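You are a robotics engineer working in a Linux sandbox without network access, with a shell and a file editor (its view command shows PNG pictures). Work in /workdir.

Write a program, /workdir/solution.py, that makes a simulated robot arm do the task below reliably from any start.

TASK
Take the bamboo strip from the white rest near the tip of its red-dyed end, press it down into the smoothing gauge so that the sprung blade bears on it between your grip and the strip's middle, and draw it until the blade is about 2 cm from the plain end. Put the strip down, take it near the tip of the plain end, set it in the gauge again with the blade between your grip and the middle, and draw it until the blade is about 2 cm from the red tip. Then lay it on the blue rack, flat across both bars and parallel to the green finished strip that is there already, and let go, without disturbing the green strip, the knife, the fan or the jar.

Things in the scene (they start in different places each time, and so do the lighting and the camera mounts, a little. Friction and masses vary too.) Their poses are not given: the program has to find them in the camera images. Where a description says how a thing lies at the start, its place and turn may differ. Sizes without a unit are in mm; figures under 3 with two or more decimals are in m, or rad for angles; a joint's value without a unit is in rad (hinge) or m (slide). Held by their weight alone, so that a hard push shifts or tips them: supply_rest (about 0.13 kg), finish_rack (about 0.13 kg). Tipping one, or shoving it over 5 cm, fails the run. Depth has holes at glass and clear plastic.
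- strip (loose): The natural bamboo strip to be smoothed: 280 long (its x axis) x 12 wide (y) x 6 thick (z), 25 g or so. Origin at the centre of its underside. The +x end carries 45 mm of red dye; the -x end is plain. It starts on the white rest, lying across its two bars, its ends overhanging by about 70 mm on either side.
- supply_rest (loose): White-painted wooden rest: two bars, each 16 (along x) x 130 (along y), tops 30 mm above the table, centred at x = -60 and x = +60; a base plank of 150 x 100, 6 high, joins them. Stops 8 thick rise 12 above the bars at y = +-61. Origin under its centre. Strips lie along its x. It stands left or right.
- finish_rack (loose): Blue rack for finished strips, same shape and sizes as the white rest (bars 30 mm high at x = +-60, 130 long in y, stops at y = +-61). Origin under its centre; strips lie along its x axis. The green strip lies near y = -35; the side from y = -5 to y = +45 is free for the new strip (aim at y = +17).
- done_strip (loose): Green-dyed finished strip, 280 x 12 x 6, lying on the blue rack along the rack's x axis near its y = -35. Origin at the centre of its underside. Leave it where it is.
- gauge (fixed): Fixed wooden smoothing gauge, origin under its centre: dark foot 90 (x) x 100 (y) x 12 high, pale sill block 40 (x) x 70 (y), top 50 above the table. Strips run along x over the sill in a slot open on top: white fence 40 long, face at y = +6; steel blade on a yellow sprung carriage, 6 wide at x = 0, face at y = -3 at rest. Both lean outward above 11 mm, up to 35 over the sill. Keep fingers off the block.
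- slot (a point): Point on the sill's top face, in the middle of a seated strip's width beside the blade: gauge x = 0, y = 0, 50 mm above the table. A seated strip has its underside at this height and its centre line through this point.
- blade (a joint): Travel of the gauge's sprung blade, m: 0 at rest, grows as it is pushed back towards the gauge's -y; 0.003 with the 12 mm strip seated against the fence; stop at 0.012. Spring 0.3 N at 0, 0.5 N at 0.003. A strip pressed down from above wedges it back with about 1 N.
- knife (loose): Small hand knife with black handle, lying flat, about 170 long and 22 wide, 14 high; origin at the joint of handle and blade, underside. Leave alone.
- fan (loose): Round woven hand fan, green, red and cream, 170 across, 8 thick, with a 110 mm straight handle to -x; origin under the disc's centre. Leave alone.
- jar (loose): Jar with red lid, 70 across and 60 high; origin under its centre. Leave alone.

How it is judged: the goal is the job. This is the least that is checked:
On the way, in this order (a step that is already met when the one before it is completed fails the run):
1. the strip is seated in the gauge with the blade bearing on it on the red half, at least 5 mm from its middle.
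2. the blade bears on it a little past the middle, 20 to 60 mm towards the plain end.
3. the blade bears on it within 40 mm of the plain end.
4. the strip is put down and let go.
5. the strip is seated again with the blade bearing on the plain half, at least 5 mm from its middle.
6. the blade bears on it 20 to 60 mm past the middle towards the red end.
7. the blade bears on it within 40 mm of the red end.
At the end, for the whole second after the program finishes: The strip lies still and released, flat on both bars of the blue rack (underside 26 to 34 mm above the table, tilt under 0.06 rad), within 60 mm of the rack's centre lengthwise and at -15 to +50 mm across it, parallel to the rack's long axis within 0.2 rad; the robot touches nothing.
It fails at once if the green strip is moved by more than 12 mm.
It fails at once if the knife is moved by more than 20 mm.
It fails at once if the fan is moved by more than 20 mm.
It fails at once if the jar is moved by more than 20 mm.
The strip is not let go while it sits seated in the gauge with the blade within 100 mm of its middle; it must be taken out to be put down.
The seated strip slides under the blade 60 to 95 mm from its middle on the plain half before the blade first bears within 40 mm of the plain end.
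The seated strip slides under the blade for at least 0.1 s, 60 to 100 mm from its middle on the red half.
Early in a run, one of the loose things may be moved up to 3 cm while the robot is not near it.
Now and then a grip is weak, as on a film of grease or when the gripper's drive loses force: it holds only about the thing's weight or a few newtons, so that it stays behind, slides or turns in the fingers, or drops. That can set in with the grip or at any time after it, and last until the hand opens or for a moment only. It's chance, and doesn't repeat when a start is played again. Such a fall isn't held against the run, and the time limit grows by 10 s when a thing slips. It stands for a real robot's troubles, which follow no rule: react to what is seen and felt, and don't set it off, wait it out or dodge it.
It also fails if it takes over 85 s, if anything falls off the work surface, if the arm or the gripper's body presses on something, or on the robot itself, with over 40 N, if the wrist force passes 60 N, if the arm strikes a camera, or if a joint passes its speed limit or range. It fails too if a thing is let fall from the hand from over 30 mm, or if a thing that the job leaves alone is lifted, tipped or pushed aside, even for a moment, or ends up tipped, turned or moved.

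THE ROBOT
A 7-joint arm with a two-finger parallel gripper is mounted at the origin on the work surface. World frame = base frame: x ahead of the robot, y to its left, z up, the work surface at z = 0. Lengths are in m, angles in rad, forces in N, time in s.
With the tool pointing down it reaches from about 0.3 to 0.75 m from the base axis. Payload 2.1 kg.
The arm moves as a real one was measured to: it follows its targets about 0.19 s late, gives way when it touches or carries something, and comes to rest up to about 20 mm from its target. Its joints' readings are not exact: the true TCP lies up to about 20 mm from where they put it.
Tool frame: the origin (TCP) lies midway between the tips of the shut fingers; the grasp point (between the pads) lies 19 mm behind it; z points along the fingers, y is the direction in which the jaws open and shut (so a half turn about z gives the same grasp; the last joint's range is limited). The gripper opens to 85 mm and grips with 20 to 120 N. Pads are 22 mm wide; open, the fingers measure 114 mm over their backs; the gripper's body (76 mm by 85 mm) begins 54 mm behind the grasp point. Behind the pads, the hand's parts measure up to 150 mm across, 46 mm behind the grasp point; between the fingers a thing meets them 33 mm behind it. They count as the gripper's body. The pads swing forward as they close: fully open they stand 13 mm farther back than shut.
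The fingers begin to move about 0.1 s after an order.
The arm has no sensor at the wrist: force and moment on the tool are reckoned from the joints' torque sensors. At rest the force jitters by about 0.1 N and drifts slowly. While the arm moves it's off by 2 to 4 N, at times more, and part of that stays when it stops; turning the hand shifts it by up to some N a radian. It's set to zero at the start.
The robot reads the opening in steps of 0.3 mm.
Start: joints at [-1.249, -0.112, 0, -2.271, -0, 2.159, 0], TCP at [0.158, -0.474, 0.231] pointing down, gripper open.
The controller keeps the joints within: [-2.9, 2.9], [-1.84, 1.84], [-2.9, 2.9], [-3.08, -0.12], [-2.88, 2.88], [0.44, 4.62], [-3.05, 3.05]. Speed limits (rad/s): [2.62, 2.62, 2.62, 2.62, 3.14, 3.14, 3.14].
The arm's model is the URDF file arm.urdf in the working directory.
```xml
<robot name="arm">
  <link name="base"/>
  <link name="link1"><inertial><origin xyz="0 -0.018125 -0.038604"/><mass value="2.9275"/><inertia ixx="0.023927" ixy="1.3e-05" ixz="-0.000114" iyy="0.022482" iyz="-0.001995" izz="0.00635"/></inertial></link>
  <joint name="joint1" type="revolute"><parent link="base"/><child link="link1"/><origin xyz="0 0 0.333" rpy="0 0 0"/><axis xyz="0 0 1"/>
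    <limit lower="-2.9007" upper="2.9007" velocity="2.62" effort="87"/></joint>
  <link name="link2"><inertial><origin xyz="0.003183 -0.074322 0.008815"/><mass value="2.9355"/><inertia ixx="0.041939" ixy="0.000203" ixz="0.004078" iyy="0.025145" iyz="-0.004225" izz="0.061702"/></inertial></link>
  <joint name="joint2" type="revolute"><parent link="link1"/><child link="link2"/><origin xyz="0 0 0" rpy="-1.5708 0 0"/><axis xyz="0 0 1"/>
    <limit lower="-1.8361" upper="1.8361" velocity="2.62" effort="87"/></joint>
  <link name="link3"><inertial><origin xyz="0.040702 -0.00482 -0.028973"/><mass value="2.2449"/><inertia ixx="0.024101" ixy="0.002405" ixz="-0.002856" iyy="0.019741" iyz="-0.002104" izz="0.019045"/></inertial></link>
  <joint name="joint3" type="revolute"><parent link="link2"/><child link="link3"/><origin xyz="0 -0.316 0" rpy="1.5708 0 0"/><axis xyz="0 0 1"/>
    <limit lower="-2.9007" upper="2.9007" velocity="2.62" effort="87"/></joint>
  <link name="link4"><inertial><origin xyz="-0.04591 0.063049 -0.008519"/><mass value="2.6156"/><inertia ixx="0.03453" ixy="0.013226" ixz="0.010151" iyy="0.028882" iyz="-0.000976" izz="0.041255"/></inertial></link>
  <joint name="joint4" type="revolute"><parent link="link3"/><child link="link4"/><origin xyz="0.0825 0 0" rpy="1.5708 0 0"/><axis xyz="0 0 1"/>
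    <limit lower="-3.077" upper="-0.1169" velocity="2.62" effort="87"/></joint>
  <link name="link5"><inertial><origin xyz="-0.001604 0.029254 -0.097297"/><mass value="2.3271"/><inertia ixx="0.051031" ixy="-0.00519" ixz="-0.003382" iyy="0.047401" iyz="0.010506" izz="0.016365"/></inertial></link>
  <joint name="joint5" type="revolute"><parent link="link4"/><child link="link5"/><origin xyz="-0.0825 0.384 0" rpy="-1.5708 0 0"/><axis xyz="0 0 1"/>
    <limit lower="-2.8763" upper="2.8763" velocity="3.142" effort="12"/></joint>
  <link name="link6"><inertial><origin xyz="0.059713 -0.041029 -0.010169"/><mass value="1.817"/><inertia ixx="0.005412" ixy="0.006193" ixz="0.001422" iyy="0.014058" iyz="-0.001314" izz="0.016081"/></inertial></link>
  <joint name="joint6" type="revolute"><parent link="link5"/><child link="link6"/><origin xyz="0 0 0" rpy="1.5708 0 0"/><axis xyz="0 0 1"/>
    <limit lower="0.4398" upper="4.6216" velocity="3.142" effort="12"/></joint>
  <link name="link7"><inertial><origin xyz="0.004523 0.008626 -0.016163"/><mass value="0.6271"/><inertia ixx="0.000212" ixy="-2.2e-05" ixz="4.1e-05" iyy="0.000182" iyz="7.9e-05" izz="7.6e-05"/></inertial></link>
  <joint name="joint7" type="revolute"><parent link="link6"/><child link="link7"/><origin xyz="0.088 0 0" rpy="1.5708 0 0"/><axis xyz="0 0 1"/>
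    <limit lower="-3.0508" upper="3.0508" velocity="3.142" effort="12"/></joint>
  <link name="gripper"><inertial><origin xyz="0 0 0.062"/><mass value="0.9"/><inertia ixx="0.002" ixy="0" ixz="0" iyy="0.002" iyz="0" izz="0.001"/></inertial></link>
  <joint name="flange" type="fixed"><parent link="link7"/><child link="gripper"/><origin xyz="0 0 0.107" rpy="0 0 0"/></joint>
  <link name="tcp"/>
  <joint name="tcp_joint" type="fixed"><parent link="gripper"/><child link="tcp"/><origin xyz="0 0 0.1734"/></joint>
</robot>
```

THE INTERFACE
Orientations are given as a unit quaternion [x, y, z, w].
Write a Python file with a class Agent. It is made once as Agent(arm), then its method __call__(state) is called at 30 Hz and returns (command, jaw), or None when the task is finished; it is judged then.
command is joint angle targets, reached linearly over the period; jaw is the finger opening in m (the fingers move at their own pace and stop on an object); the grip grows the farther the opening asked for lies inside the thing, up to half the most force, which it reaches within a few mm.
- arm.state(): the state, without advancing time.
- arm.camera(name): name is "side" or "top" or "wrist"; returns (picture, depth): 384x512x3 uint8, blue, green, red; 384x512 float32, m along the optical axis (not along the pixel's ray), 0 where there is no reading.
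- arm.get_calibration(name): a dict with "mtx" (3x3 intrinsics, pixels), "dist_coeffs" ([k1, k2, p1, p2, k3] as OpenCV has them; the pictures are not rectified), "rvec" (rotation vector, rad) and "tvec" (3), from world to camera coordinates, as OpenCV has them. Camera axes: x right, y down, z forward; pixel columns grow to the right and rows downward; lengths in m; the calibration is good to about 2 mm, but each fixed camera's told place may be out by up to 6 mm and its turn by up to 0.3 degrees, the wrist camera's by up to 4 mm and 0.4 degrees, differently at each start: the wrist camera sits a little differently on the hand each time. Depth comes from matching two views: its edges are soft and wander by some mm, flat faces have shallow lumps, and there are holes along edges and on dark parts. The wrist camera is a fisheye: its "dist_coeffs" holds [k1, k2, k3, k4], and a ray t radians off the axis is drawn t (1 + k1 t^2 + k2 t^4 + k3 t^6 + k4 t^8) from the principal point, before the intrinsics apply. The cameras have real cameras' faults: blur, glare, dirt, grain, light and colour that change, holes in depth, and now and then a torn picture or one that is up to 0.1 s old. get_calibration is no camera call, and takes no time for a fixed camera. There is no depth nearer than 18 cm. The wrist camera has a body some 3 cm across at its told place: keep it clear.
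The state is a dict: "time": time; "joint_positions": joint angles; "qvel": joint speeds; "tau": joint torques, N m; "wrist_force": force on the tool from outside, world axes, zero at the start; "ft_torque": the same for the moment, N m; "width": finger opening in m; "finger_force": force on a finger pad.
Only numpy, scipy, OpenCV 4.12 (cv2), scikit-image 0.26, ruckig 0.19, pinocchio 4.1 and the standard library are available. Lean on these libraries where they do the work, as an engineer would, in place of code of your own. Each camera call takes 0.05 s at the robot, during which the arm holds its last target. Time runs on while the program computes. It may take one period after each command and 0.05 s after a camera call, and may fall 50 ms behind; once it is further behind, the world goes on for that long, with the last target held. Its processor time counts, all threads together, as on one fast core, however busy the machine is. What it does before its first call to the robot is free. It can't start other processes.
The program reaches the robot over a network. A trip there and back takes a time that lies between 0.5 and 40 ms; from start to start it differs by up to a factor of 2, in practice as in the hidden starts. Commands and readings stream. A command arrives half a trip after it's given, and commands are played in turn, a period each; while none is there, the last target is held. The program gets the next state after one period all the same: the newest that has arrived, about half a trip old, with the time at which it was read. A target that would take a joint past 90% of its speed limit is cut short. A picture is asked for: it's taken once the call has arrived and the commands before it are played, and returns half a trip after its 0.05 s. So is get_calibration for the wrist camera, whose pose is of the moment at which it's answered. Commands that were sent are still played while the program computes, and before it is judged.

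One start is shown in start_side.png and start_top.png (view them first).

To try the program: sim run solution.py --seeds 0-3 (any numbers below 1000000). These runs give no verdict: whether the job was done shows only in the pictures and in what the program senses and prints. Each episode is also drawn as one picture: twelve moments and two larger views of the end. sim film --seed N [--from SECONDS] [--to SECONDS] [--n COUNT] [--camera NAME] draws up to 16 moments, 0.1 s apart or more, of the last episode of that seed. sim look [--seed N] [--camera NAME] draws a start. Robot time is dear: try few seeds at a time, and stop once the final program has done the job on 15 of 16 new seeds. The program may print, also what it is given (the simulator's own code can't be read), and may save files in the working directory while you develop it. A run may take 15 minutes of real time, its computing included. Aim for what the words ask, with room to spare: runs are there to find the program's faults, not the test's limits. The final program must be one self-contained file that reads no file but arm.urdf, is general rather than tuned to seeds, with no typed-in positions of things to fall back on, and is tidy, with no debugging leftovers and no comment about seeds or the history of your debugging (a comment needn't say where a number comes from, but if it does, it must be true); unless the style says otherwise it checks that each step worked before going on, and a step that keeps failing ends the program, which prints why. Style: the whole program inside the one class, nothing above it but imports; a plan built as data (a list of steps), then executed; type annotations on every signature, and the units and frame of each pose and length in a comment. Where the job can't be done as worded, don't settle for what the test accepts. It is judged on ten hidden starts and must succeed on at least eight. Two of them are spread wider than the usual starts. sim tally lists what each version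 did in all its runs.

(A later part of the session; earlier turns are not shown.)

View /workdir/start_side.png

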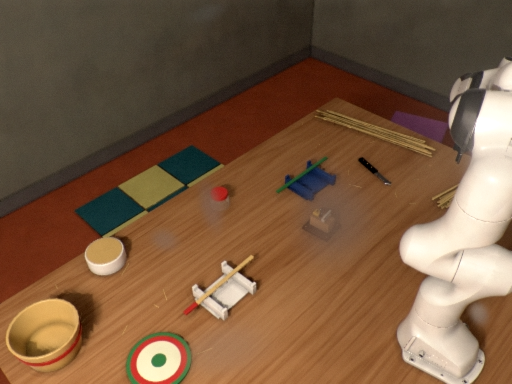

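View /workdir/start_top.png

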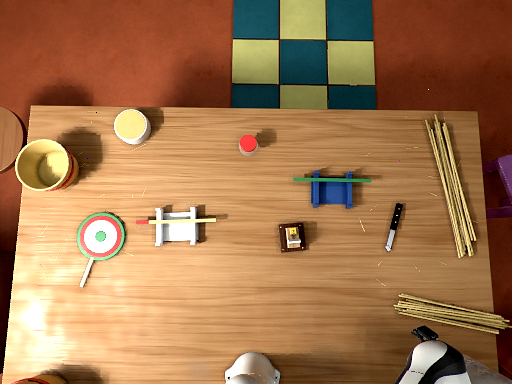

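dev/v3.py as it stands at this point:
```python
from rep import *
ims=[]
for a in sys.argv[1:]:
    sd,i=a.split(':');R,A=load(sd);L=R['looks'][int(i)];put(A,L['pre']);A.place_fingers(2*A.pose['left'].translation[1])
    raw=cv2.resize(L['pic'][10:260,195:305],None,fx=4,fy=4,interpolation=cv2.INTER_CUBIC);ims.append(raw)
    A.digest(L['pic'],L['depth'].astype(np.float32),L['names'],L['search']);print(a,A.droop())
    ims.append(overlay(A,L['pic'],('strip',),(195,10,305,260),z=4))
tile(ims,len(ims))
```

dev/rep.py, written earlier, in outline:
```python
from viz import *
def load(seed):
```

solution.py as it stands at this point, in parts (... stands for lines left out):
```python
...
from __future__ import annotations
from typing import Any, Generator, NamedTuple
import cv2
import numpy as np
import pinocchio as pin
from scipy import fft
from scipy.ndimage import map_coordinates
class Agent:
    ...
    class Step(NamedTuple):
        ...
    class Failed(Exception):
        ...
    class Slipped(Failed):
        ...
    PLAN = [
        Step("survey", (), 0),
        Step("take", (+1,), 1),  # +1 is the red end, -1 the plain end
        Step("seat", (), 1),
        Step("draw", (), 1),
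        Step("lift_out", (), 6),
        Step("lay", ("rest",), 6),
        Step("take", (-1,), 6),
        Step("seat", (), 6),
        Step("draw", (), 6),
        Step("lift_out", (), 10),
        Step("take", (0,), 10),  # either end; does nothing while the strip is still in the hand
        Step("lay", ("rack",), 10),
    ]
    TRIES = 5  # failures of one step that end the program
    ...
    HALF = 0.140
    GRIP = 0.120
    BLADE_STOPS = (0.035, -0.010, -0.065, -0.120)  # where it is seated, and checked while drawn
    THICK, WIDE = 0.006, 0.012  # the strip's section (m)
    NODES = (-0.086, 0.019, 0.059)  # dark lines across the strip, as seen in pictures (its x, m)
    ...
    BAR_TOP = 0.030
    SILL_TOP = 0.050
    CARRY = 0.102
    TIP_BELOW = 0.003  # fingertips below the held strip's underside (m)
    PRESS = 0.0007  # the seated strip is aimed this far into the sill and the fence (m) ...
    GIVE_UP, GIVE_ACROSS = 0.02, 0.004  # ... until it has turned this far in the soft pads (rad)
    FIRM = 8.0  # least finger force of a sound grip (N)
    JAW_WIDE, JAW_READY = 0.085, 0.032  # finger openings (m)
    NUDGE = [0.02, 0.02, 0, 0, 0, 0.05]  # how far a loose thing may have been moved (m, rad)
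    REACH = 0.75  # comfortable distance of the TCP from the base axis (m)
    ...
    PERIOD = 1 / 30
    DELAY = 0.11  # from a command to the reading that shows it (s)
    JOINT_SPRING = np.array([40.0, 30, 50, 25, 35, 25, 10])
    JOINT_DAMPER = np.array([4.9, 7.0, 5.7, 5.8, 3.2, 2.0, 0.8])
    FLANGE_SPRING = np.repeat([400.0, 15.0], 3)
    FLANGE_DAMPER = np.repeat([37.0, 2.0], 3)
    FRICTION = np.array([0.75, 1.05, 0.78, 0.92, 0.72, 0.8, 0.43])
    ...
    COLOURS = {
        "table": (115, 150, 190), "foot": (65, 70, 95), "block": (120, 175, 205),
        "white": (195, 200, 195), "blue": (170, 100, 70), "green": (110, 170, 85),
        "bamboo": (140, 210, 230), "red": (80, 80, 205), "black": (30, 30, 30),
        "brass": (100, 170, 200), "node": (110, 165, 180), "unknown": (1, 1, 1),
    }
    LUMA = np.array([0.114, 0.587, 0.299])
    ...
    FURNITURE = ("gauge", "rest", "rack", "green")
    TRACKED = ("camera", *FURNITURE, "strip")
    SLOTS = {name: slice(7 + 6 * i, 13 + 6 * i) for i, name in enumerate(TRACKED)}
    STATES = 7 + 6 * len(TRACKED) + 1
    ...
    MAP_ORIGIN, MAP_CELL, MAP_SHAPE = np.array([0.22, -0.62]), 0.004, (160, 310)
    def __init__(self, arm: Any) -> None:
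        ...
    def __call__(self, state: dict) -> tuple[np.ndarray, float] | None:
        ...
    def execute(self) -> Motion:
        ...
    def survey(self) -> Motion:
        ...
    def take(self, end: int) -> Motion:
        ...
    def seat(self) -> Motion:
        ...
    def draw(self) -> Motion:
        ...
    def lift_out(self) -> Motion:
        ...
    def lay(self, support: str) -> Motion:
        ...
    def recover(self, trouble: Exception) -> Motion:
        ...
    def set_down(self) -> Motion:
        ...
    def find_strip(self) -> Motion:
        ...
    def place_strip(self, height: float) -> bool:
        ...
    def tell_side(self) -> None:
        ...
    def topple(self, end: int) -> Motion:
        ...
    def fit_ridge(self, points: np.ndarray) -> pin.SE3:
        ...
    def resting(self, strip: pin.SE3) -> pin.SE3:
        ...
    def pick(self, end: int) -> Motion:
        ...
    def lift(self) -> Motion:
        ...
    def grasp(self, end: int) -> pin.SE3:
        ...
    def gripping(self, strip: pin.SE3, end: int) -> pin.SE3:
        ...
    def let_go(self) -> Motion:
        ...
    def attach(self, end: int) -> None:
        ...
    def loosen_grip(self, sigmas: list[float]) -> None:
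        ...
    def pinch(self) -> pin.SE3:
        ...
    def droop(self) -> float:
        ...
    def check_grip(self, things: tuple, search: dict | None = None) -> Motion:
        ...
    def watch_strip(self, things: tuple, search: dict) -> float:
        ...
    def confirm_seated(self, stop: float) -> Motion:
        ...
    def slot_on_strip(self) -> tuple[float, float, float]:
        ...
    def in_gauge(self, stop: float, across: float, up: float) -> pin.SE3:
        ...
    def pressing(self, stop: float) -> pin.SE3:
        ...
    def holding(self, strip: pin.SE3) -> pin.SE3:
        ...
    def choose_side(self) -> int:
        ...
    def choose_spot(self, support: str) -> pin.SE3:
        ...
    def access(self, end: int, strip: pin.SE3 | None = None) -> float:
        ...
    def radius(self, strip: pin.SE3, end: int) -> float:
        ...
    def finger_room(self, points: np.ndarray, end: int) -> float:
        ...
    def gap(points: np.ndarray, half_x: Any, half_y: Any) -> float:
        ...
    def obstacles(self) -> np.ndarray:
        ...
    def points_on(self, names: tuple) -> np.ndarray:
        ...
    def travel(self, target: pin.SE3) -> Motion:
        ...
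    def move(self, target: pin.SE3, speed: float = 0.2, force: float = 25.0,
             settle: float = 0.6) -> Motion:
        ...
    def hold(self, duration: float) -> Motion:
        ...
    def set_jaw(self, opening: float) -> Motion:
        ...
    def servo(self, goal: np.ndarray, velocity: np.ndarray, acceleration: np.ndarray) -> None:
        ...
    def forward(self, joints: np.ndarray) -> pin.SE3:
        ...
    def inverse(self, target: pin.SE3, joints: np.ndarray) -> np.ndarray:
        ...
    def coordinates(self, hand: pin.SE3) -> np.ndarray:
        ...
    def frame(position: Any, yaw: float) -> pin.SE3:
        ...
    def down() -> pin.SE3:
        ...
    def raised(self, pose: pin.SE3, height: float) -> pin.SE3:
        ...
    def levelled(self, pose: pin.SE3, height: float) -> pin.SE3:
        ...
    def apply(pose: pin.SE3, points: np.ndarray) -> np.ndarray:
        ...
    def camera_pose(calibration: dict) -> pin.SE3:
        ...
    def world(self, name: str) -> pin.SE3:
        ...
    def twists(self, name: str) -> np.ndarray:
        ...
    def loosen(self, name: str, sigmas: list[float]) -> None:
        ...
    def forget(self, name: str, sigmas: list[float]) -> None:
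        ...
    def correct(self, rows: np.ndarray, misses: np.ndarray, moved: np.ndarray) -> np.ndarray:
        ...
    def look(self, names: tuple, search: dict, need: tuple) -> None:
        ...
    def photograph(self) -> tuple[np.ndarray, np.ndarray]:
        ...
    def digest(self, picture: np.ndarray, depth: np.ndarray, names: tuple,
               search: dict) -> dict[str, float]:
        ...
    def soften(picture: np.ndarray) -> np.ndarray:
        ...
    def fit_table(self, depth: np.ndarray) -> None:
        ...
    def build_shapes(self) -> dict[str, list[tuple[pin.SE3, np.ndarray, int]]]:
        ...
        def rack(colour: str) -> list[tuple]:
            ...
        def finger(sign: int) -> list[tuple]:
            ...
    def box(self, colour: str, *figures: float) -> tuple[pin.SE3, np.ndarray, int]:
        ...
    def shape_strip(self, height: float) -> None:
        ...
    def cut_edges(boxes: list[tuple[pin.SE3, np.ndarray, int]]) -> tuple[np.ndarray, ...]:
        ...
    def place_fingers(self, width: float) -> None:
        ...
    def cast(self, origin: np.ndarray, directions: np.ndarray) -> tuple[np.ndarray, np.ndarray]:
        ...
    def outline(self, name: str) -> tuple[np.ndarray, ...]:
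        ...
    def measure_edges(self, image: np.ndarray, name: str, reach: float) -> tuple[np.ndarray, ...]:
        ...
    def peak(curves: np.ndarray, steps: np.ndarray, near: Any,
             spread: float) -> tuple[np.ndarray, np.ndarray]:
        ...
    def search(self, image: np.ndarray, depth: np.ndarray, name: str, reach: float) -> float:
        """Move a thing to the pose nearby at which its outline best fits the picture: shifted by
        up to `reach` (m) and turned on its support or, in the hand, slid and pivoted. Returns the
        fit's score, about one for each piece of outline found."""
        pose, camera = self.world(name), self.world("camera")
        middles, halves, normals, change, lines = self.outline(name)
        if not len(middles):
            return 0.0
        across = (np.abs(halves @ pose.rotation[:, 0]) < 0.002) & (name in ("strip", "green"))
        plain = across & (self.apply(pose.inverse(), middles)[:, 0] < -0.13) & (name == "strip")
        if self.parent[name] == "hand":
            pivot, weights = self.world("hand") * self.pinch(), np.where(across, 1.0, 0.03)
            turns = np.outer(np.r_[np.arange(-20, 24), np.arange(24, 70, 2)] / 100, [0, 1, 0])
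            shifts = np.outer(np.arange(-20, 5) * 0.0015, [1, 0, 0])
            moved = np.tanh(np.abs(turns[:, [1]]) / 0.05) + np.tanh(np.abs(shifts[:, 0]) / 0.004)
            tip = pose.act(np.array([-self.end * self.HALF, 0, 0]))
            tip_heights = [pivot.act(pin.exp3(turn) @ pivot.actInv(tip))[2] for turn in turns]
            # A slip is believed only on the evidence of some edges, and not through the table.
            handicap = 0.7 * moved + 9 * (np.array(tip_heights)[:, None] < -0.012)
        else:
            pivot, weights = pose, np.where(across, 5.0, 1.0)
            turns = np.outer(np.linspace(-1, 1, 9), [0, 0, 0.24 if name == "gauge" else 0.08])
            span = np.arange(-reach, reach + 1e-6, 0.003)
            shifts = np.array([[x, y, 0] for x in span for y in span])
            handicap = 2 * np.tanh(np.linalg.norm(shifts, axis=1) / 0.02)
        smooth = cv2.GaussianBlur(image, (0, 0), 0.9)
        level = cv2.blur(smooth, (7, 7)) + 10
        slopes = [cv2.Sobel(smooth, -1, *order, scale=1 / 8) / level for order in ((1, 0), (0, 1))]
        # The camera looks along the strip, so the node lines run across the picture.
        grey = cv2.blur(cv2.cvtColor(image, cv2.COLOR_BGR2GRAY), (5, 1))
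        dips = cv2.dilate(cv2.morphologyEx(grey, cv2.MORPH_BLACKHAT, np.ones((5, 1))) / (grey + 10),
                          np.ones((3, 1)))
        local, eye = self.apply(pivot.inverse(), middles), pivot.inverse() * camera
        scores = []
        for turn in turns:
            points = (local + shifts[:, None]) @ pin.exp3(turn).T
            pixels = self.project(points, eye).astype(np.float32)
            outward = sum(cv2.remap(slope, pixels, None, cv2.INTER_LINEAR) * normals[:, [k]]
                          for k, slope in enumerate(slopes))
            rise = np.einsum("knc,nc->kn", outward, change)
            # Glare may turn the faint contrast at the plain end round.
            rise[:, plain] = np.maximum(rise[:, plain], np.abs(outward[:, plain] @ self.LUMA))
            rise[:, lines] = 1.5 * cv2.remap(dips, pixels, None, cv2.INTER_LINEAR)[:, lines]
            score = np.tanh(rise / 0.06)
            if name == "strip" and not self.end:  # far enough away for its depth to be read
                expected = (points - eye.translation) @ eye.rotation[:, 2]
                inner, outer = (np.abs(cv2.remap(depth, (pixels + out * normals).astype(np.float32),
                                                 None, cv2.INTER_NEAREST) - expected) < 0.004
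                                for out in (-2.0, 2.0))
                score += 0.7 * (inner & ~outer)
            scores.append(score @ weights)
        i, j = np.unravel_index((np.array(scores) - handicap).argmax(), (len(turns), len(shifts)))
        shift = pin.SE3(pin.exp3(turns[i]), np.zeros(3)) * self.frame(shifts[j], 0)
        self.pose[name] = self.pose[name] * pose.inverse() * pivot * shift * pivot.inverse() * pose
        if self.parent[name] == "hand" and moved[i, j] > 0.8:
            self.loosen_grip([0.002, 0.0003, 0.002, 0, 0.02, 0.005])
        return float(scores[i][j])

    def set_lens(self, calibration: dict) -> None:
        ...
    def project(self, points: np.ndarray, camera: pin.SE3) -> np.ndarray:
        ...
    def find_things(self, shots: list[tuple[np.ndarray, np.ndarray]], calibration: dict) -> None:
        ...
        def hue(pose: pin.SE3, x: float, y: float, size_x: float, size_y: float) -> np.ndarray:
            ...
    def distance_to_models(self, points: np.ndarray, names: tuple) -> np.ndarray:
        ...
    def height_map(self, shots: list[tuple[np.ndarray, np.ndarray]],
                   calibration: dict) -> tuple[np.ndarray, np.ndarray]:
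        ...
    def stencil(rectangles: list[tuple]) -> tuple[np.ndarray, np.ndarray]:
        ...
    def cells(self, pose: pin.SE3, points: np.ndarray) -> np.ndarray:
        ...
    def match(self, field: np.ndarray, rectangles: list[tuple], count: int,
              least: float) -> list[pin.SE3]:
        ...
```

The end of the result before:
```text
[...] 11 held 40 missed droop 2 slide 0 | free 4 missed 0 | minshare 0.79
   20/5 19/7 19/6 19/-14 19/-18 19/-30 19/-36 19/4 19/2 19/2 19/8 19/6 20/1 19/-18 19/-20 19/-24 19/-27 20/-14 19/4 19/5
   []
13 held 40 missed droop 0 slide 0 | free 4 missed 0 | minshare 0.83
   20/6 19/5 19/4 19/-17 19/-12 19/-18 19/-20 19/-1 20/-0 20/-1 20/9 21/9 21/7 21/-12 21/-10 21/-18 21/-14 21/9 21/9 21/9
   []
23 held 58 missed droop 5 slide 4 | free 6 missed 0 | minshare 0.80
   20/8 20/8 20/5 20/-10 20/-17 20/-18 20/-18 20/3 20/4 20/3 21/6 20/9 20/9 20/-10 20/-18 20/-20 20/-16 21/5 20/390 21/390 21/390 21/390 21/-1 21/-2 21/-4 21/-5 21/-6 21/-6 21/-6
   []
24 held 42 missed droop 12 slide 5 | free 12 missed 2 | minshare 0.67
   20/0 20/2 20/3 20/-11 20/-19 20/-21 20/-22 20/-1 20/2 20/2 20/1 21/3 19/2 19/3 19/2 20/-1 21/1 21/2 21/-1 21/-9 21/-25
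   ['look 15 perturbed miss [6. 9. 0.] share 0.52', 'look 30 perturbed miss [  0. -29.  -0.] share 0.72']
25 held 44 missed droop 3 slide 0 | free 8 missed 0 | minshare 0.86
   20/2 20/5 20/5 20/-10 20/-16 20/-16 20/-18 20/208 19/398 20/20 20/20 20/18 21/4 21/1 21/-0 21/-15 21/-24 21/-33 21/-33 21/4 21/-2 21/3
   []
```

```bash
cd /workdir && python3 dev/rep.py 0 | cut -c1-150 | sed -n 14,24p; python3 dev/rep.py 8 | cut -c1-150 | sed -n 14,24p
```

```text
13  21.0 lay      cpu0.29 re1.00 st0.95 | err 1.4 3.6 | tip 22.0 y -0.6 z -1.6 droop 0.106 yaw -0.003
14  22.6 lay      cpu0.09 re1.00 st0.95 | err 1.3 2.7 | tip 22.0 y -0.5 z -1.6 droop 0.105 yaw -0.004
15  25.2 lay      cpu0.05 re1.00 st0.96 | err 1.0 3.1 | cam [-2.1  2.2  1.9] strip [ 577.2 -136.4   30.1 1610.6]
16  27.9 take     cpu0.24 re0.90 st0.80 le0.83 ri0.83 | err 0.5 2.8 | cam [-1.8  2.5  2.2] strip [ 577.7 -136.9   30.  1610.7]
17  29.0 take     cpu0.02 re0.94 st0.63 le0.83 ri0.83 | err 1.1 1.3 | cam [-1.6  2.6  2.4] strip [ 577.5 -136.7   30.  1612.1]
18  30.4 take     cpu0.04 re0.96 st0.62 le0.83 ri0.83 | err 1.3 1.2 | cam [-1.5  2.6  2.4] strip [ 577.5 -136.5   30.  1612.1]
19  36.1 take     cpu0.37 re0.90 st0.82 le0.83 ri0.83 | err 1.4 2.7 | cam [-1.5  2.7  2.5] strip [ 578.4 -137.7   30.2 1616. ]
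20  37.9 take     cpu0.02 re0.91 st0.71 le0.83 ri0.83 | err 1.1 3.1 | cam [-1.5  2.7  2.5] strip [ 578.7 -137.6   30.  1614.9]
21  39.0 take     cpu0.04 re1.00 st0.64 le0.83 ri0.83 | err 1.3 1.5 | cam [-1.5  2.7  2.5] strip [ 578.7 -137.5   29.9 1614.7]
22  40.5 take     cpu0.05 st0.80 | err 1.0 1.0 | tip 19.8 y -0.2 z -4.0 droop 0.002 yaw -0.003
23  42.7 seat     cpu0.17 ga1.00 st0.88 | err 1.4 4.4 | tip 19.9 y -0.1 z -4.2 droop 0.003 yaw 0.000 | slot [34.9  0.4 53.3]
13  20.9 lay      cpu0.08 re0.85 st0.95 | err 0.5 1.3 | tip 20.3 y -0.2 z -4.1 droop 0.004 yaw 0.001
14  23.3 lay      cpu0.07 re1.00 st0.70 | err 0.6 2.2 | cam [ 1.1 -1.   2.2] strip [ 535.   141.9   30.  1517.6]
15  26.8 take     cpu0.20 re0.82 st0.81 le0.83 ri0.67 | err 0.5 3.6 | cam [ 1.  -1.1  2.2] strip [ 534.6  136.8   30.  1517.7]
16  28.0 take     cpu0.02 re0.87 st0.98 le0.83 ri0.83 | err 0.5 3.1 | cam [ 1.1 -1.2  2.2] strip [ 534.4  137.2   30.  1519.3]
17  28.9 take     cpu0.03 re0.88 st0.92 le0.83 ri0.83 | err 1.0 2.9 | cam [ 1.1 -1.3  2.2] strip [ 533.9  138.    30.  1519.9]
18  30.6 take     cpu0.07 st0.98 | err 1.5 3.1 | tip 19.5 y 0.1 z -3.8 droop 0.002 yaw 0.000
19  32.3 seat     cpu0.12 ga0.89 st0.95 | err 1.1 3.5 | tip 18.5 y 0.0 z -3.7 droop 0.008 yaw -0.000 | slot [38.6  0.3 52. ]
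20  33.3 seat     cpu0.08 ga0.88 st0.97 | err 0.7 1.5 | tip 17.4 y 0.0 z -3.6 droop 0.013 yaw -0.001 | slot [35.6  0.5 20.7]
21  34.3 seat     cpu0.07 ga0.90 st1.00 | err 1.1 1.9 | tip 21.9 y 0.1 z -3.5 droop -0.026 yaw -0.001 | slot [30.8 -0.3  2.3]
22  35.4 seat     cpu0.07 ga0.89 st0.95 | err 1.5 1.4 | tip 21.1 y 0.1 z -3.5 droop -0.032 yaw -0.001 | slot [35.9 -0.4  1.3]
23  36.8 draw     cpu0.07 ga0.76 st1.00 | err 0.7 3.4 | tip 20.4 y 0.1 z -3.4 droop -0.045 yaw -0.000 | slot [-9.2  0.1  1.6]
```

```bash
cd /workdir && python3 dev/v3.py 0:22 8:18
```

View /workdir/m.png

```text
0:22 -0.16785132268023442
8:18 -0.16208961269923408
```

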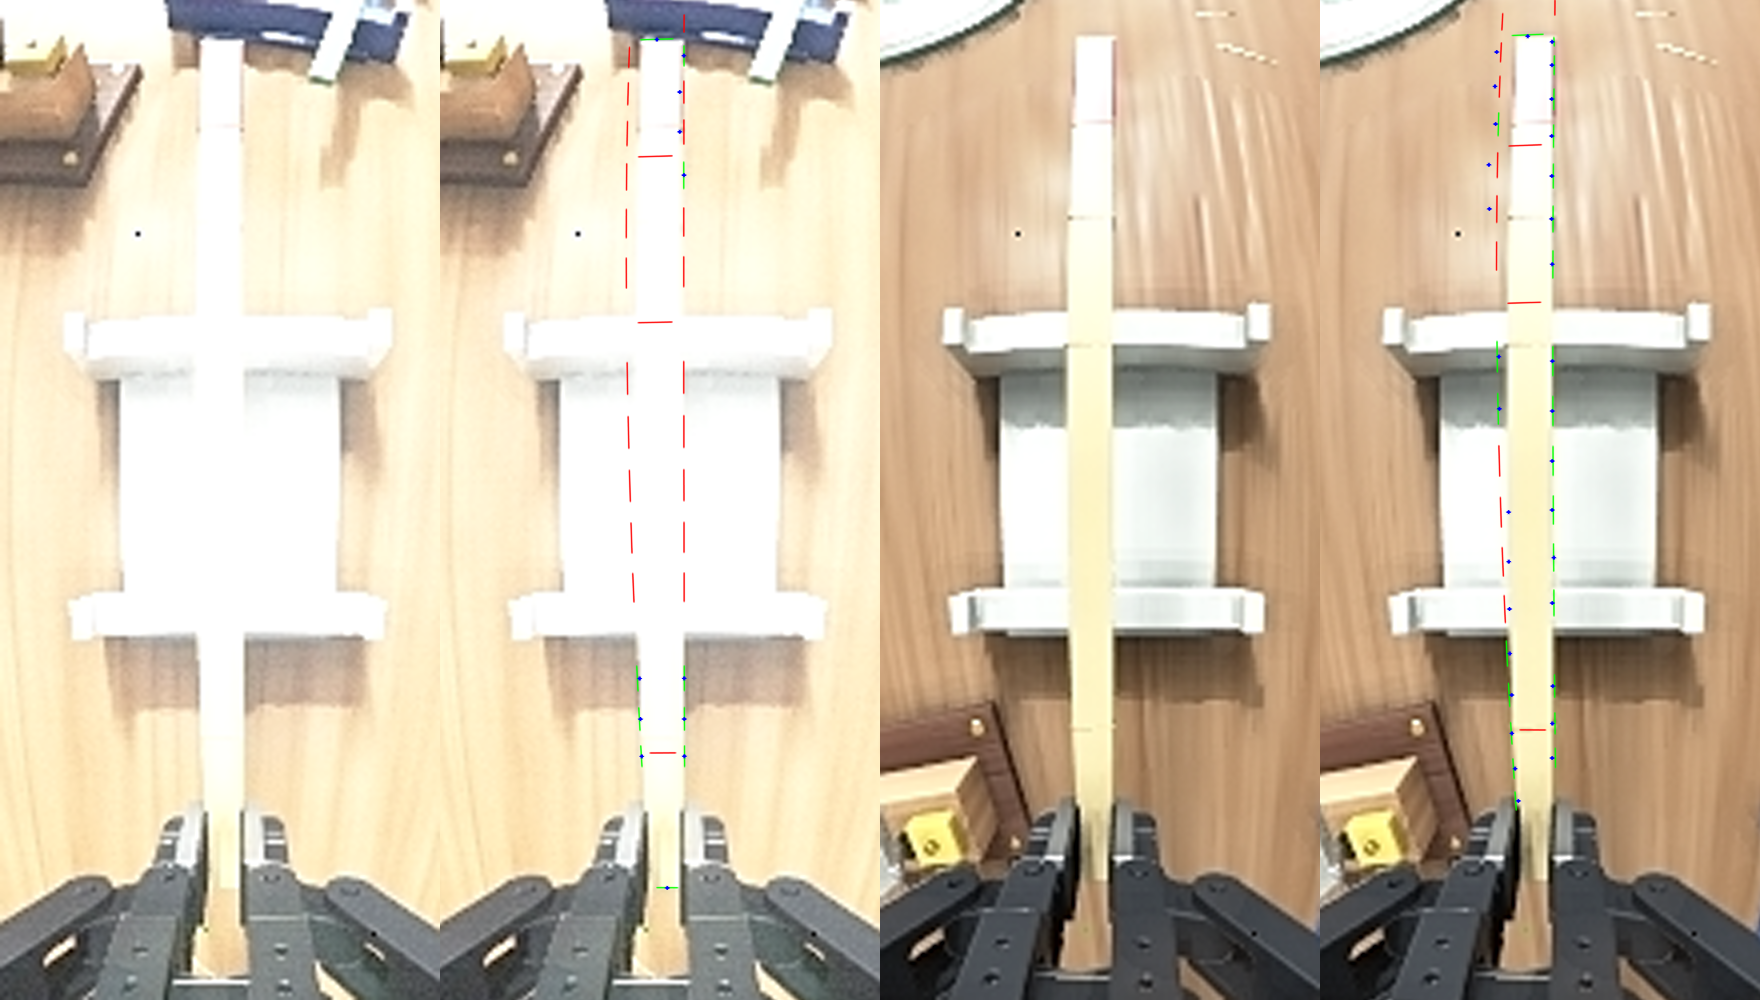

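```bash
cd /workdir && python3 - <<'E'
exec(open('dev/ed.py').read())
rep('''            # Glare may turn the faint contrast at the plain end round.
            rise[:, plain] = np.maximum(rise[:, plain], np.abs(outward[:, plain] @ self.LUMA))
''','''            # Glare may turn the contrast at a strip's end round.
            rise[:, across] = np.maximum(rise[:, across], np.abs(outward[:, across] @ self.LUMA))
''')
rep('''        plain = across & (self.apply(pose.inverse(), middles)[:, 0] < -0.13) & (name == "strip")
''','')
save()
E
cat > dev/d3.py <<'E'
from rep import *
src=open('solution.py').read()
src=src.replace("            scores.append(score @ weights)\n","            scores.append(score @ weights);parts.append(score)\n").replace("        scores = []\n        for turn in turns","        scores = [];parts=[]\n        for turn in turns")
src=src.replace("        shift = pin.SE3(pin.exp3(turns[i])","        if self.parent[name]=='hand':self.dbg=(np.array(scores),np.array(parts),handicap,turns[:,1],shifts[:,0],across,i,j,local)\n        shift = pin.SE3(pin.exp3(turns[i])")
ns={};exec(src,ns)
for seed in sys.argv[1:]:
  R,_=load(seed);A=ns['Agent'](None);A.set_lens(D0['wrist_cal']);chain=None
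  for k,L in enumerate(R['looks']):
    if not L['names']:continue
    put(A,L['pre']);A.place_fingers(2*A.pose['left'].translation[1])
    if not A.end:chain=None;continue
    if chain is not None:A.pose['strip']=chain
    A.digest(L['pic'],L['depth'].astype(np.float32),L['names'],L['search']);chain=A.pose['strip']
    S,Pp,H,t,sh,ac,i,j,loc=A.dbg;near=(abs(t)[:,None]<.035)&(abs(sh)<.002)
    f=lambda m:np.unravel_index(np.where(m,S-H,-99).argmax(),S.shape)
    o=''
    for a,b in(f(near),f((abs(t)[:,None]>.065)|(abs(sh)>.005))):o+=' | t%.2f s%.0f S%.2f-%.2f side%.2f %s'%(t[a],sh[b]*1e3,S[a,b],H[a,b],.03*Pp[a,b][~ac].sum(),Pp[a,b][ac][np.argsort(loc[ac,0])].round(1))
    print(seed,k,L['tag'],'%.0f'%(A.droop()*1e3),o)
E
python3 dev/d3.py 0 24 8
```

```text
0 4 take 109  | t0.00 s0 S2.38-0.00 side0.41 [0.  0.1 0.  0.  0.  0.9 0.9] | t0.11 s0 S4.82-0.68 side0.64 [0.9 1.  0.4 0.  0.  1.  0.8]
0 5 take 107  | t0.00 s0 S4.96-0.00 side0.73 [1.  1.  0.6 0.  0.  0.9 0.7] | t-0.02 s6 S3.59-0.90 side0.68 [1.  1.  0.6 0.  0.  0.3 0. ]
0 6 seat 103  | t0.00 s0 S5.14-0.00 side0.79 [0.9 0.9 0.  0.1 0.6 1.  0.9] | t0.07 s0 S4.14-0.62 side0.77 [0.  0.8 0.  0.1 0.6 1.  0.8]
0 7 seat 103  | t0.00 s0 S5.52-0.00 side0.76 [1.  0.9 0.  0.3 0.8 1.  0.9] | t0.07 s0 S4.50-0.62 side0.73 [0.  0.9 0.  0.3 0.8 1.  0.8]
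0 8 seat 79  | t-0.02 s0 S5.61-0.27 side0.94 [1.  1.  0.  1.  0.  1.  0.7] | t0.07 s0 S4.43-0.62 side0.92 [0.  0.9 0.  0.9 0.  1.  0.6]
0 9 draw 85  | t0.00 s0 S5.33-0.00 side0.79 [0.9 0.9 0.  0.9 0.1 1.  0.8] | t0.07 s0 S4.39-0.62 side0.79 [0.  0.8 0.  0.9 0.1 1.  0.7]
0 10 draw 77  | t0.00 s0 S5.12-0.00 side0.78 [0.9 0.9 0.  0.8 0.  1.  0.7] | t0.07 s0 S4.10-0.62 side0.76 [0.  0.9 0.  0.7 0.  1.  0.7]
0 11 draw 77  | t0.00 s0 S4.34-0.00 side0.81 [1.  0.  0.8 0.  1.  0.7] | t-0.07 s0 S3.62-0.62 side0.78 [0.3 0.  0.8 0.  1.  0.7]
0 12 lift_out 101  | t0.02 s0 S4.78-0.27 side0.60 [1.  0.8 0.  0.  0.6 1.  0.7] | t0.07 s0 S3.88-0.62 side0.62 [0.  0.9 0.  0.  0.6 1.  0.7]
0 13 lay 106  | t0.00 s0 S4.80-0.00 side0.71 [1.  0.9 0.3 0.  0.  1.  0.7] | t0.07 s0 S3.41-0.62 side0.69 [0.  1.  0.  0.1 0.  1.  0.6]
0 14 lay 105  | t0.00 s0 S4.92-0.00 side0.70 [1.  1.  0.5 0.3 0.  0.9 0.5] | t0.07 s0 S3.23-0.62 side0.68 [0.  1.  0.  0.2 0.  0.9 0.4]
0 22 take 1  | t0.00 s0 S3.09-0.00 side0.15 [1.  1.  0.3 0.  0.  0.  0.1 0.6] | t-0.16 s0 S2.86-0.70 side0.24 [0.  0.  1.  1.  0.  0.  0.  0.6]
0 23 seat 2  | t0.00 s0 S0.89-0.00 side0.34 [0.1 0.  0.  0.3 0.  0.  0.  0.1] | t0.13 s0 S1.11-0.69 side0.34 [0.4 0.1 0.2 0.  0.  0.  0.  0.1]
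0 24 seat 2  | t0.00 s0 S1.83-0.00 side0.43 [0.1 0.3 0.7 0.2 0.  0.  0.1 0.1] | t0.07 s-18 S2.50-1.32 side0.40 [0.2 0.5 0.7 0.3 0.  0.  0.  0.4]
0 25 seat -14  | t-0.01 s0 S2.34-0.14 side0.63 [0.3 0.4 0.4 0.2 0.  0.  0.1 0.3] | t0.01 s-6 S2.13-0.77 side0.60 [0.3 0.5 0.6 0.1 0.  0.  0.  0.2]
0 26 draw -18  | t0.00 s0 S2.82-0.00 side0.63 [0.2 0.2 0.5 0.5 0.  0.6 0.1 0. ] | t0.02 s-6 S2.37-0.90 side0.61 [0.3 0.2 0.4 0.7 0.  0.  0.  0.2]
0 27 draw -18  | t0.00 s0 S3.10-0.00 side0.74 [0.1 0.1 0.7 0.8 0.3 0.  0.1 0.3] | t0.16 s2 S2.81-0.95 side0.61 [0.4 0.6 1.  0.  0.  0.  0.1 0.1]
0 28 draw -10  | t0.01 s0 S3.47-0.14 side0.87 [0.6 1.  0.9 0.  0.  0.1 0. ] | t0.03 s-6 S3.61-1.01 side0.88 [0.6 1.  0.9 0.  0.  0.  0.3]
0 29 lift_out 220  | t0.03 s0 S2.25-0.38 side0.65 [0.3 0.  0.8 0.2 0.  0.  0.  0.3] | t0.26 s0 S2.58-0.70 side0.41 [1.  0.  1.  0.  0.  0.  0.  0.2]
0 30 lay 145  | t0.00 s0 S0.88-0.00 side0.64 [0.  0.  0.  0.1 0.  0.  0.  0.1] | t0.00 s-24 S1.75-0.70 side0.56 [0.1 0.2 0.  0.1 0.  0.  0.  0.9]
0 31 lay 129  | t0.00 s0 S2.61-0.00 side0.82 [0.1 0.4 0.5 0.1 0.  0.  0.  0.7] | t0.07 s0 S2.17-0.62 side0.79 [0.1 0.5 0.  0.1 0.  0.  0.  0.7]
24 4 take 0  | t0.00 s0 S6.46-0.00 side0.78 [1.  1.  0.  0.9 0.9 1.  0.9] | t-0.08 s0 S5.75-0.65 side0.63 [0.7 0.8 0.  0.9 0.9 1.  0.8]
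24 5 seat 2  | t0.00 s0 S5.70-0.00 side0.93 [1.  1.  0.  0.9 0.9 0.9 0. ] | t0.07 s0 S4.59-0.62 side0.87 [0.  1.  0.  0.9 0.9 0.9 0. ]
24 6 seat 3  | t0.00 s0 S5.54-0.00 side0.80 [1.  1.  0.  1.  0.9 0.9 0. ] | t0.07 s0 S4.47-0.62 side0.79 [1.  0.  0.  0.9 0.9 0.9 0. ]
24 7 seat -11  | t-0.01 s0 S5.85-0.14 side0.96 [1.  1.  0.1 1.  1.  0.8 0. ] | t0.07 s0 S4.79-0.62 side0.95 [0.  1.  0.  1.  1.  0.8 0. ]
24 8 draw -19  | t0.00 s0 S5.71-0.00 side0.82 [1.  0.9 0.6 1.  1.  0.4 0. ] | t0.07 s0 S4.14-0.62 side0.72 [1.  0.  0.  1.  1.  0.5 0. ]
24 9 draw -21  | t0.00 s0 S5.40-0.00 side0.81 [1.  1.  0.3 1.  1.  0.4 0. ] | t0.07 s0 S4.16-0.62 side0.63 [1.  0.  0.1 1.  1.  0.5 0. ]
24 10 draw -22  | t0.00 s0 S3.75-0.00 side0.81 [0.8 0.  1.  1.  0.2 0. ] | t0.07 s0 S3.36-0.62 side0.79 [0.3 0.  1.  1.  0.3 0. ]
24 11 lift_out -1  | t0.02 s0 S5.17-0.27 side0.60 [1.  1.  0.2 1.  1.  0.5 0. ] | t0.07 s0 S4.05-0.62 side0.54 [1.  0.1 0.  1.  1.  0.5 0. ]
24 12 lay 2  | t0.00 s0 S6.47-0.00 side0.83 [1.  1.  0.1 0.9 0.9 1.  0.7] | t0.07 s0 S5.37-0.62 side0.80 [1.  0.1 0.  0.9 0.9 1.  0.7]
24 13 lay 2  | t0.00 s0 S6.32-0.00 side0.75 [1.  1.  0.  0.9 1.  1.  0.7] | t0.07 s0 S5.23-0.62 side0.72 [0.  1.  0.  0.8 1.  1.  0.7]
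24 18 take 1  | t0.00 s0 S0.34-0.00 side0.21 [0.  0.  0.  0.  0.  0.  0.  0.1] | t-0.16 s0 S0.86-0.70 side0.20 [0.  0.  0.  0.  0.5 0.  0.  0.2]
24 22 take 3  | t0.00 s0 S0.37-0.00 side0.20 [0.  0.  0.  0.  0.  0.  0.  0.1] | t-0.07 s0 S0.39-0.62 side0.19 [0.  0.  0.  0.  0.  0.  0.  0.2]
24 26 take 2  | t0.00 s0 S6.45-0.00 side0.83 [1.  1.  0.1 0.9 0.9 1.  0.7] | t0.07 s0 S5.29-0.62 side0.80 [1.  0.1 0.  0.9 1.  1.  0.6]
24 27 lay 3  | t0.00 s0 S6.45-0.00 side0.82 [1.  1.  0.1 0.9 0.9 1.  0.7] | t0.07 s0 S5.37-0.62 side0.79 [0.1 1.  0.  0.9 1.  1.  0.6]
24 28 lay 2  | t0.00 s0 S6.51-0.00 side0.75 [1.  1.  0.1 0.9 1.  1.  0.7] | t0.07 s0 S5.36-0.62 side0.73 [0.  1.  0.  0.9 1.  1.  0.7]
24 33 lay -1  | t0.00 s0 S0.50-0.00 side0.21 [0.  0.  0.  0.  0.  0.  0.2 0. ] | t0.44 s0 S0.61-0.70 side0.24 [0.  0.  0.  0.1 0.2 0.  0.  0.1]
24 37 take 1  | t0.00 s0 S0.42-0.00 side0.21 [0.  0.  0.  0.  0.  0.  0.  0.2] | t0.11 s0 S0.65-0.68 side0.21 [0.  0.2 0.  0.  0.  0.  0.  0.2]
24 38 seat 2  | t0.00 s0 S1.33-0.00 side0.31 [0. 0. 0. 0. 0. 0. 0. 1.] | t0.07 s0 S1.32-0.62 side0.31 [0. 0. 0. 0. 0. 0. 0. 1.]
24 39 seat -1  | t0.00 s0 S1.28-0.00 side0.26 [0. 0. 0. 0. 0. 0. 0. 1.] | t0.12 s0 S1.35-0.69 side0.27 [0.  0.1 0.  0.  0.  0.  0.  1. ]
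24 40 seat -9  | t0.00 s0 S1.64-0.00 side0.39 [0.2 0.  0.  0.  0.  0.  0.  1. ] | t0.07 s0 S1.56-0.62 side0.38 [0.2 0.  0.  0.  0.  0.  0.  1. ]
24 41 draw -25  | t0.00 s0 S2.13-0.00 side0.55 [0.1 0.  0.  0.  0.  0.4 0.1 1. ] | t-0.07 s2 S2.18-0.87 side0.53 [0.  0.  0.  0.  0.  0.6 0.  1. ]
8 4 take 7  | t0.00 s0 S7.45-0.00 side0.83 [1.  1.  1.  0.9 1.  1.  0.8] | t0.07 s0 S5.40-0.62 side0.83 [1.  0.1 0.  0.8 1.  1.  0.7]
8 5 seat 9  | t0.00 s0 S7.42-0.00 side1.02 [1.  1.  1.  0.9 1.  1.  0.6] | t0.07 s0 S5.40-0.62 side1.01 [0.1 1.  0.  0.9 1.  1.  0.5]
8 6 seat 7  | t0.00 s0 S7.00-0.00 side0.89 [1.  1.  0.9 0.9 1.  1.  0.3] | t0.07 s0 S5.11-0.62 side0.89 [0.1 1.  0.  0.9 1.  1.  0.3]
8 7 seat -11  | t-0.01 s0 S7.38-0.14 side1.04 [0.9 1.  0.9 1.  0.7 1.  0.8] | t0.07 s0 S5.44-0.62 side1.03 [0.  1.  0.  1.  0.7 1.  0.7]
8 8 draw -13  | t0.00 s0 S7.11-0.00 side0.94 [1.  1.  0.9 1.  0.9 1.  0.5] | t0.07 s0 S5.20-0.62 side0.90 [1.  0.  0.  1.  0.9 1.  0.4]
8 9 draw -17  | t0.00 s0 S7.49-0.00 side0.90 [1.  1.  0.9 1.  0.8 1.  0.9] | t0.07 s0 S5.57-0.62 side0.79 [1.  0.  0.2 1.  0.8 1.  0.8]
8 10 draw -27  | t0.00 s0 S5.53-0.00 side0.94 [0.9 0.  1.  0.8 1.  0.9] | t-0.09 s0 S4.87-0.66 side0.92 [0.3 0.  1.  0.8 1.  0.9]
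8 11 lift_out 5  | t0.03 s0 S7.00-0.38 side0.77 [1.  1.  1.  0.9 1.  1.  0.4] | t0.07 s0 S5.47-0.62 side0.77 [1.  0.3 0.1 0.9 1.  1.  0.4]
8 12 lay 5  | t0.00 s0 S7.55-0.00 side0.84 [1.  1.  1.  0.9 1.  1.  0.8] | t0.07 s0 S5.56-0.62 side0.83 [0.1 1.  0.  0.9 1.  1.  0.8]
8 13 lay 4  | t0.00 s0 S7.37-0.00 side0.76 [1.  1.  1.  0.9 1.  1.  0.8] | t0.07 s0 S5.47-0.62 side0.75 [0.1 1.  0.  0.8 1.  1.  0.8]
8 18 take 4  | t0.00 s0 S5.50-0.00 side0.46 [0.7 0.7 0.1 0.9 0.6 0.6 0.5 0.9] | t-0.16 s-2 S3.61-0.95 side0.51 [0.  0.  0.9 1.  0.  0.  0.5 0.8]
8 19 seat 4  | t0.00 s0 S6.62-0.00 side0.62 [0.8 0.9 0.5 1.  0.4 0.6 0.9 1. ] | t0.07 s0 S4.05-0.62 side0.62 [0.  0.7 0.  0.9 0.  0.  0.9 0.9]
8 20 seat 1  | t0.00 s0 S6.09-0.00 side0.50 [0.8 0.7 0.6 0.9 0.3 0.6 0.6 1. ] | t-0.05 s-28 S4.34-1.23 side0.56 [0.  0.2 0.9 1.  1.  0.  0.  0.7]
8 21 seat -17  | t-0.01 s0 S7.39-0.14 side0.68 [0.6 0.8 0.7 0.9 1.  0.7 1.  1. ] | t0.01 s-6 S4.35-0.77 side0.64 [0.4 0.7 0.6 0.9 0.9 0.  0.1 0. ]
8 22 seat -26  | t-0.01 s0 S7.73-0.14 side0.65 [0.8 0.9 1.  0.4 1.  1.  1.  1. ] | t0.07 s0 S4.29-0.62 side0.65 [0.7 0.  1.  0.  0.  0.  1.  1. ]
8 23 draw -39  | t-0.01 s0 S6.71-0.14 side0.58 [0.6 0.6 1.  0.7 0.4 1.  1.  1. ] | t0.08 s0 S4.26-0.65 side0.57 [0.5 0.  1.  0.  0.  0.3 1.  1. ]
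8 24 draw -55  | t-0.01 s0 S6.45-0.14 side0.60 [0.5 0.4 0.7 0.8 1.  0.6 0.8 1. ] | t0.08 s0 S4.05-0.65 side0.63 [0.5 0.1 1.  0.1 0.  0.  0.8 1. ]
8 25 draw -67  | t-0.01 s0 S6.24-0.14 side0.96 [0.5 1.  0.6 1.  1.  0.2 1. ] | t-0.07 s2 S4.14-0.87 side0.94 [0.1 1.  0.1 0.  1.  0.1 1. ]
8 26 lift_out -54  | t0.00 s0 S3.59-0.00 side0.74 [0.1 1.  0.  0.  0.  0.8 1. ] | t0.17 s0 S4.21-0.70 side0.69 [1.  1.  0.  0.  0.  0.6 0.9]
8 27 lay 2  | t0.03 s2 S4.31-0.63 side0.95 [0.3 0.2 0.4 0.1 0.2 0.5 0.8 0.9] | t0.07 s0 S6.83-0.62 side0.99 [0.6 0.6 0.7 0.8 0.7 0.5 0.8 1. ]
8 28 lay -3  | t0.00 s0 S5.51-0.00 side0.86 [0.3 0.2 0.9 0.8 0.8 0.5 0.3 0.8] | t-0.03 s6 S4.01-1.01 side0.84 [0.4 0.4 0.9 0.9 0.6 0.  0.  0. ]
```

```bash
cd /workdir && python3 - <<'E'
exec(open('dev/ed.py').read())
rep("moved = np.tanh(np.abs(turns[:, [1]]) / 0.05) + np.tanh(np.abs(shifts[:, 0]) / 0.004)","moved = np.tanh((turns[:, [1]] / 0.07) ** 2) + np.tanh((shifts[:, 0] / 0.005) ** 2)")
rep("handicap = 0.7 * moved + 9","handicap = 1.25 * moved + 9")
rep("moved[i, j] > 0.8:","moved[i, j] > 0.45:")
save()
E
OMP_NUM_THREADS=1 python3 dev/bench.py 0 1 2 6 8 11 13 23 24 25
```

```text
0 held 42 missed droop 9 slide 9 | free 6 missed 0 | minshare 0.80
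   22/109 22/107 22/103 22/103 22/79 22/85 22/77 22/77 22/101 22/106 22/105 20/2 20/4 20/3 18/-8 19/-17 19/-18 19/-10 19/7 19/4 19/5
   []
1 held 40 missed droop 3 slide 0 | free 4 missed 0 | minshare 0.93
   20/3 20/3 20/3 20/-14 20/-16 20/-26 20/-28 20/-1 20/-1 20/-1 20/8 20/7 20/7 20/-7 20/-14 20/-13 20/-14 20/8 20/8 20/7
   []
2 held 44 missed droop 2 slide 0 | free 6 missed 0 | minshare 0.74
   20/10 20/9 20/8 20/-12 20/-9 20/-14 20/-15 20/5 20/5 20/3 20/10 21/151 20/9 20/11 20/11 20/-15 20/-14 20/-10 20/-11 20/4 20/3 20/2
   []
6 held 40 missed droop 4 slide 0 | free 4 missed 0 | minshare 0.86
   19/5 19/5 19/5 19/-11 19/-14 19/-18 19/-21 19/2 19/1 19/1 20/8 20/9 20/6 20/-19 20/-8 20/-12 20/-14 20/8 20/6 20/5
   []
8 held 42 missed droop 3 slide 1 | free 4 missed 0 | minshare 0.79
   20/7 20/9 20/7 20/-11 20/-13 20/-17 20/-27 20/5 20/5 20/4 20/4 19/4 19/1 19/-18 19/-26 19/-39 19/-55 19/-67 19/-49 20/1 20/-4
   []
11 held 40 missed droop 2 slide 0 | free 4 missed 0 | minshare 0.85
   20/5 19/7 19/6 19/-14 19/-18 19/-30 19/-36 19/4 19/2 19/2 19/8 20/2 20/-1 19/-21 19/-21 19/-27 19/-31 20/-5 19/3 19/4
   []
13 held 40 missed droop 5 slide 0 | free 4 missed 0 | minshare 0.83
   20/6 19/5 19/4 19/-17 19/-12 19/-19 19/-20 19/-1 20/-0 20/-1 20/9 21/9 21/8 21/-11 21/-10 21/-17 21/-13 21/10 21/9 21/9
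   []
23 held 58 missed droop 10 slide 4 | free 6 missed 0 | minshare 0.79
   20/9 20/8 20/5 20/-10 20/-17 20/-17 20/-18 20/3 20/4 20/3 21/6 20/10 20/9 20/-10 20/-18 20/-20 20/-15 20/6 20/394 20/395 20/393 20/396 21/-1 21/-2 21/-4 21/-5 21/-6 21/-6 21/-6
   []
24 held 42 missed droop 14 slide 8 | free 12 missed 2 | minshare 0.67
   20/0 20/2 20/3 20/-11 20/-19 20/-22 20/-22 20/-1 20/2 20/2 20/1 21/3 19/2 19/3 19/2 20/-1 21/1 21/2 21/-1 21/-9 21/-30
   ['look 15 perturbed miss [6. 9. 0.] share 0.52', 'look 30 perturbed miss [  2. -19.  -0.] share 0.64']
25 held 44 missed droop 4 slide 0 | free 8 missed 0 | minshare 0.86
   20/3 20/5 20/5 20/-10 20/-16 20/-16 20/-18 20/208 19/398 20/21 20/20 20/19 21/4 21/1 21/-0 21/-15 21/-24 21/-27 21/-31 21/4 21/-2 21/4
   []
```

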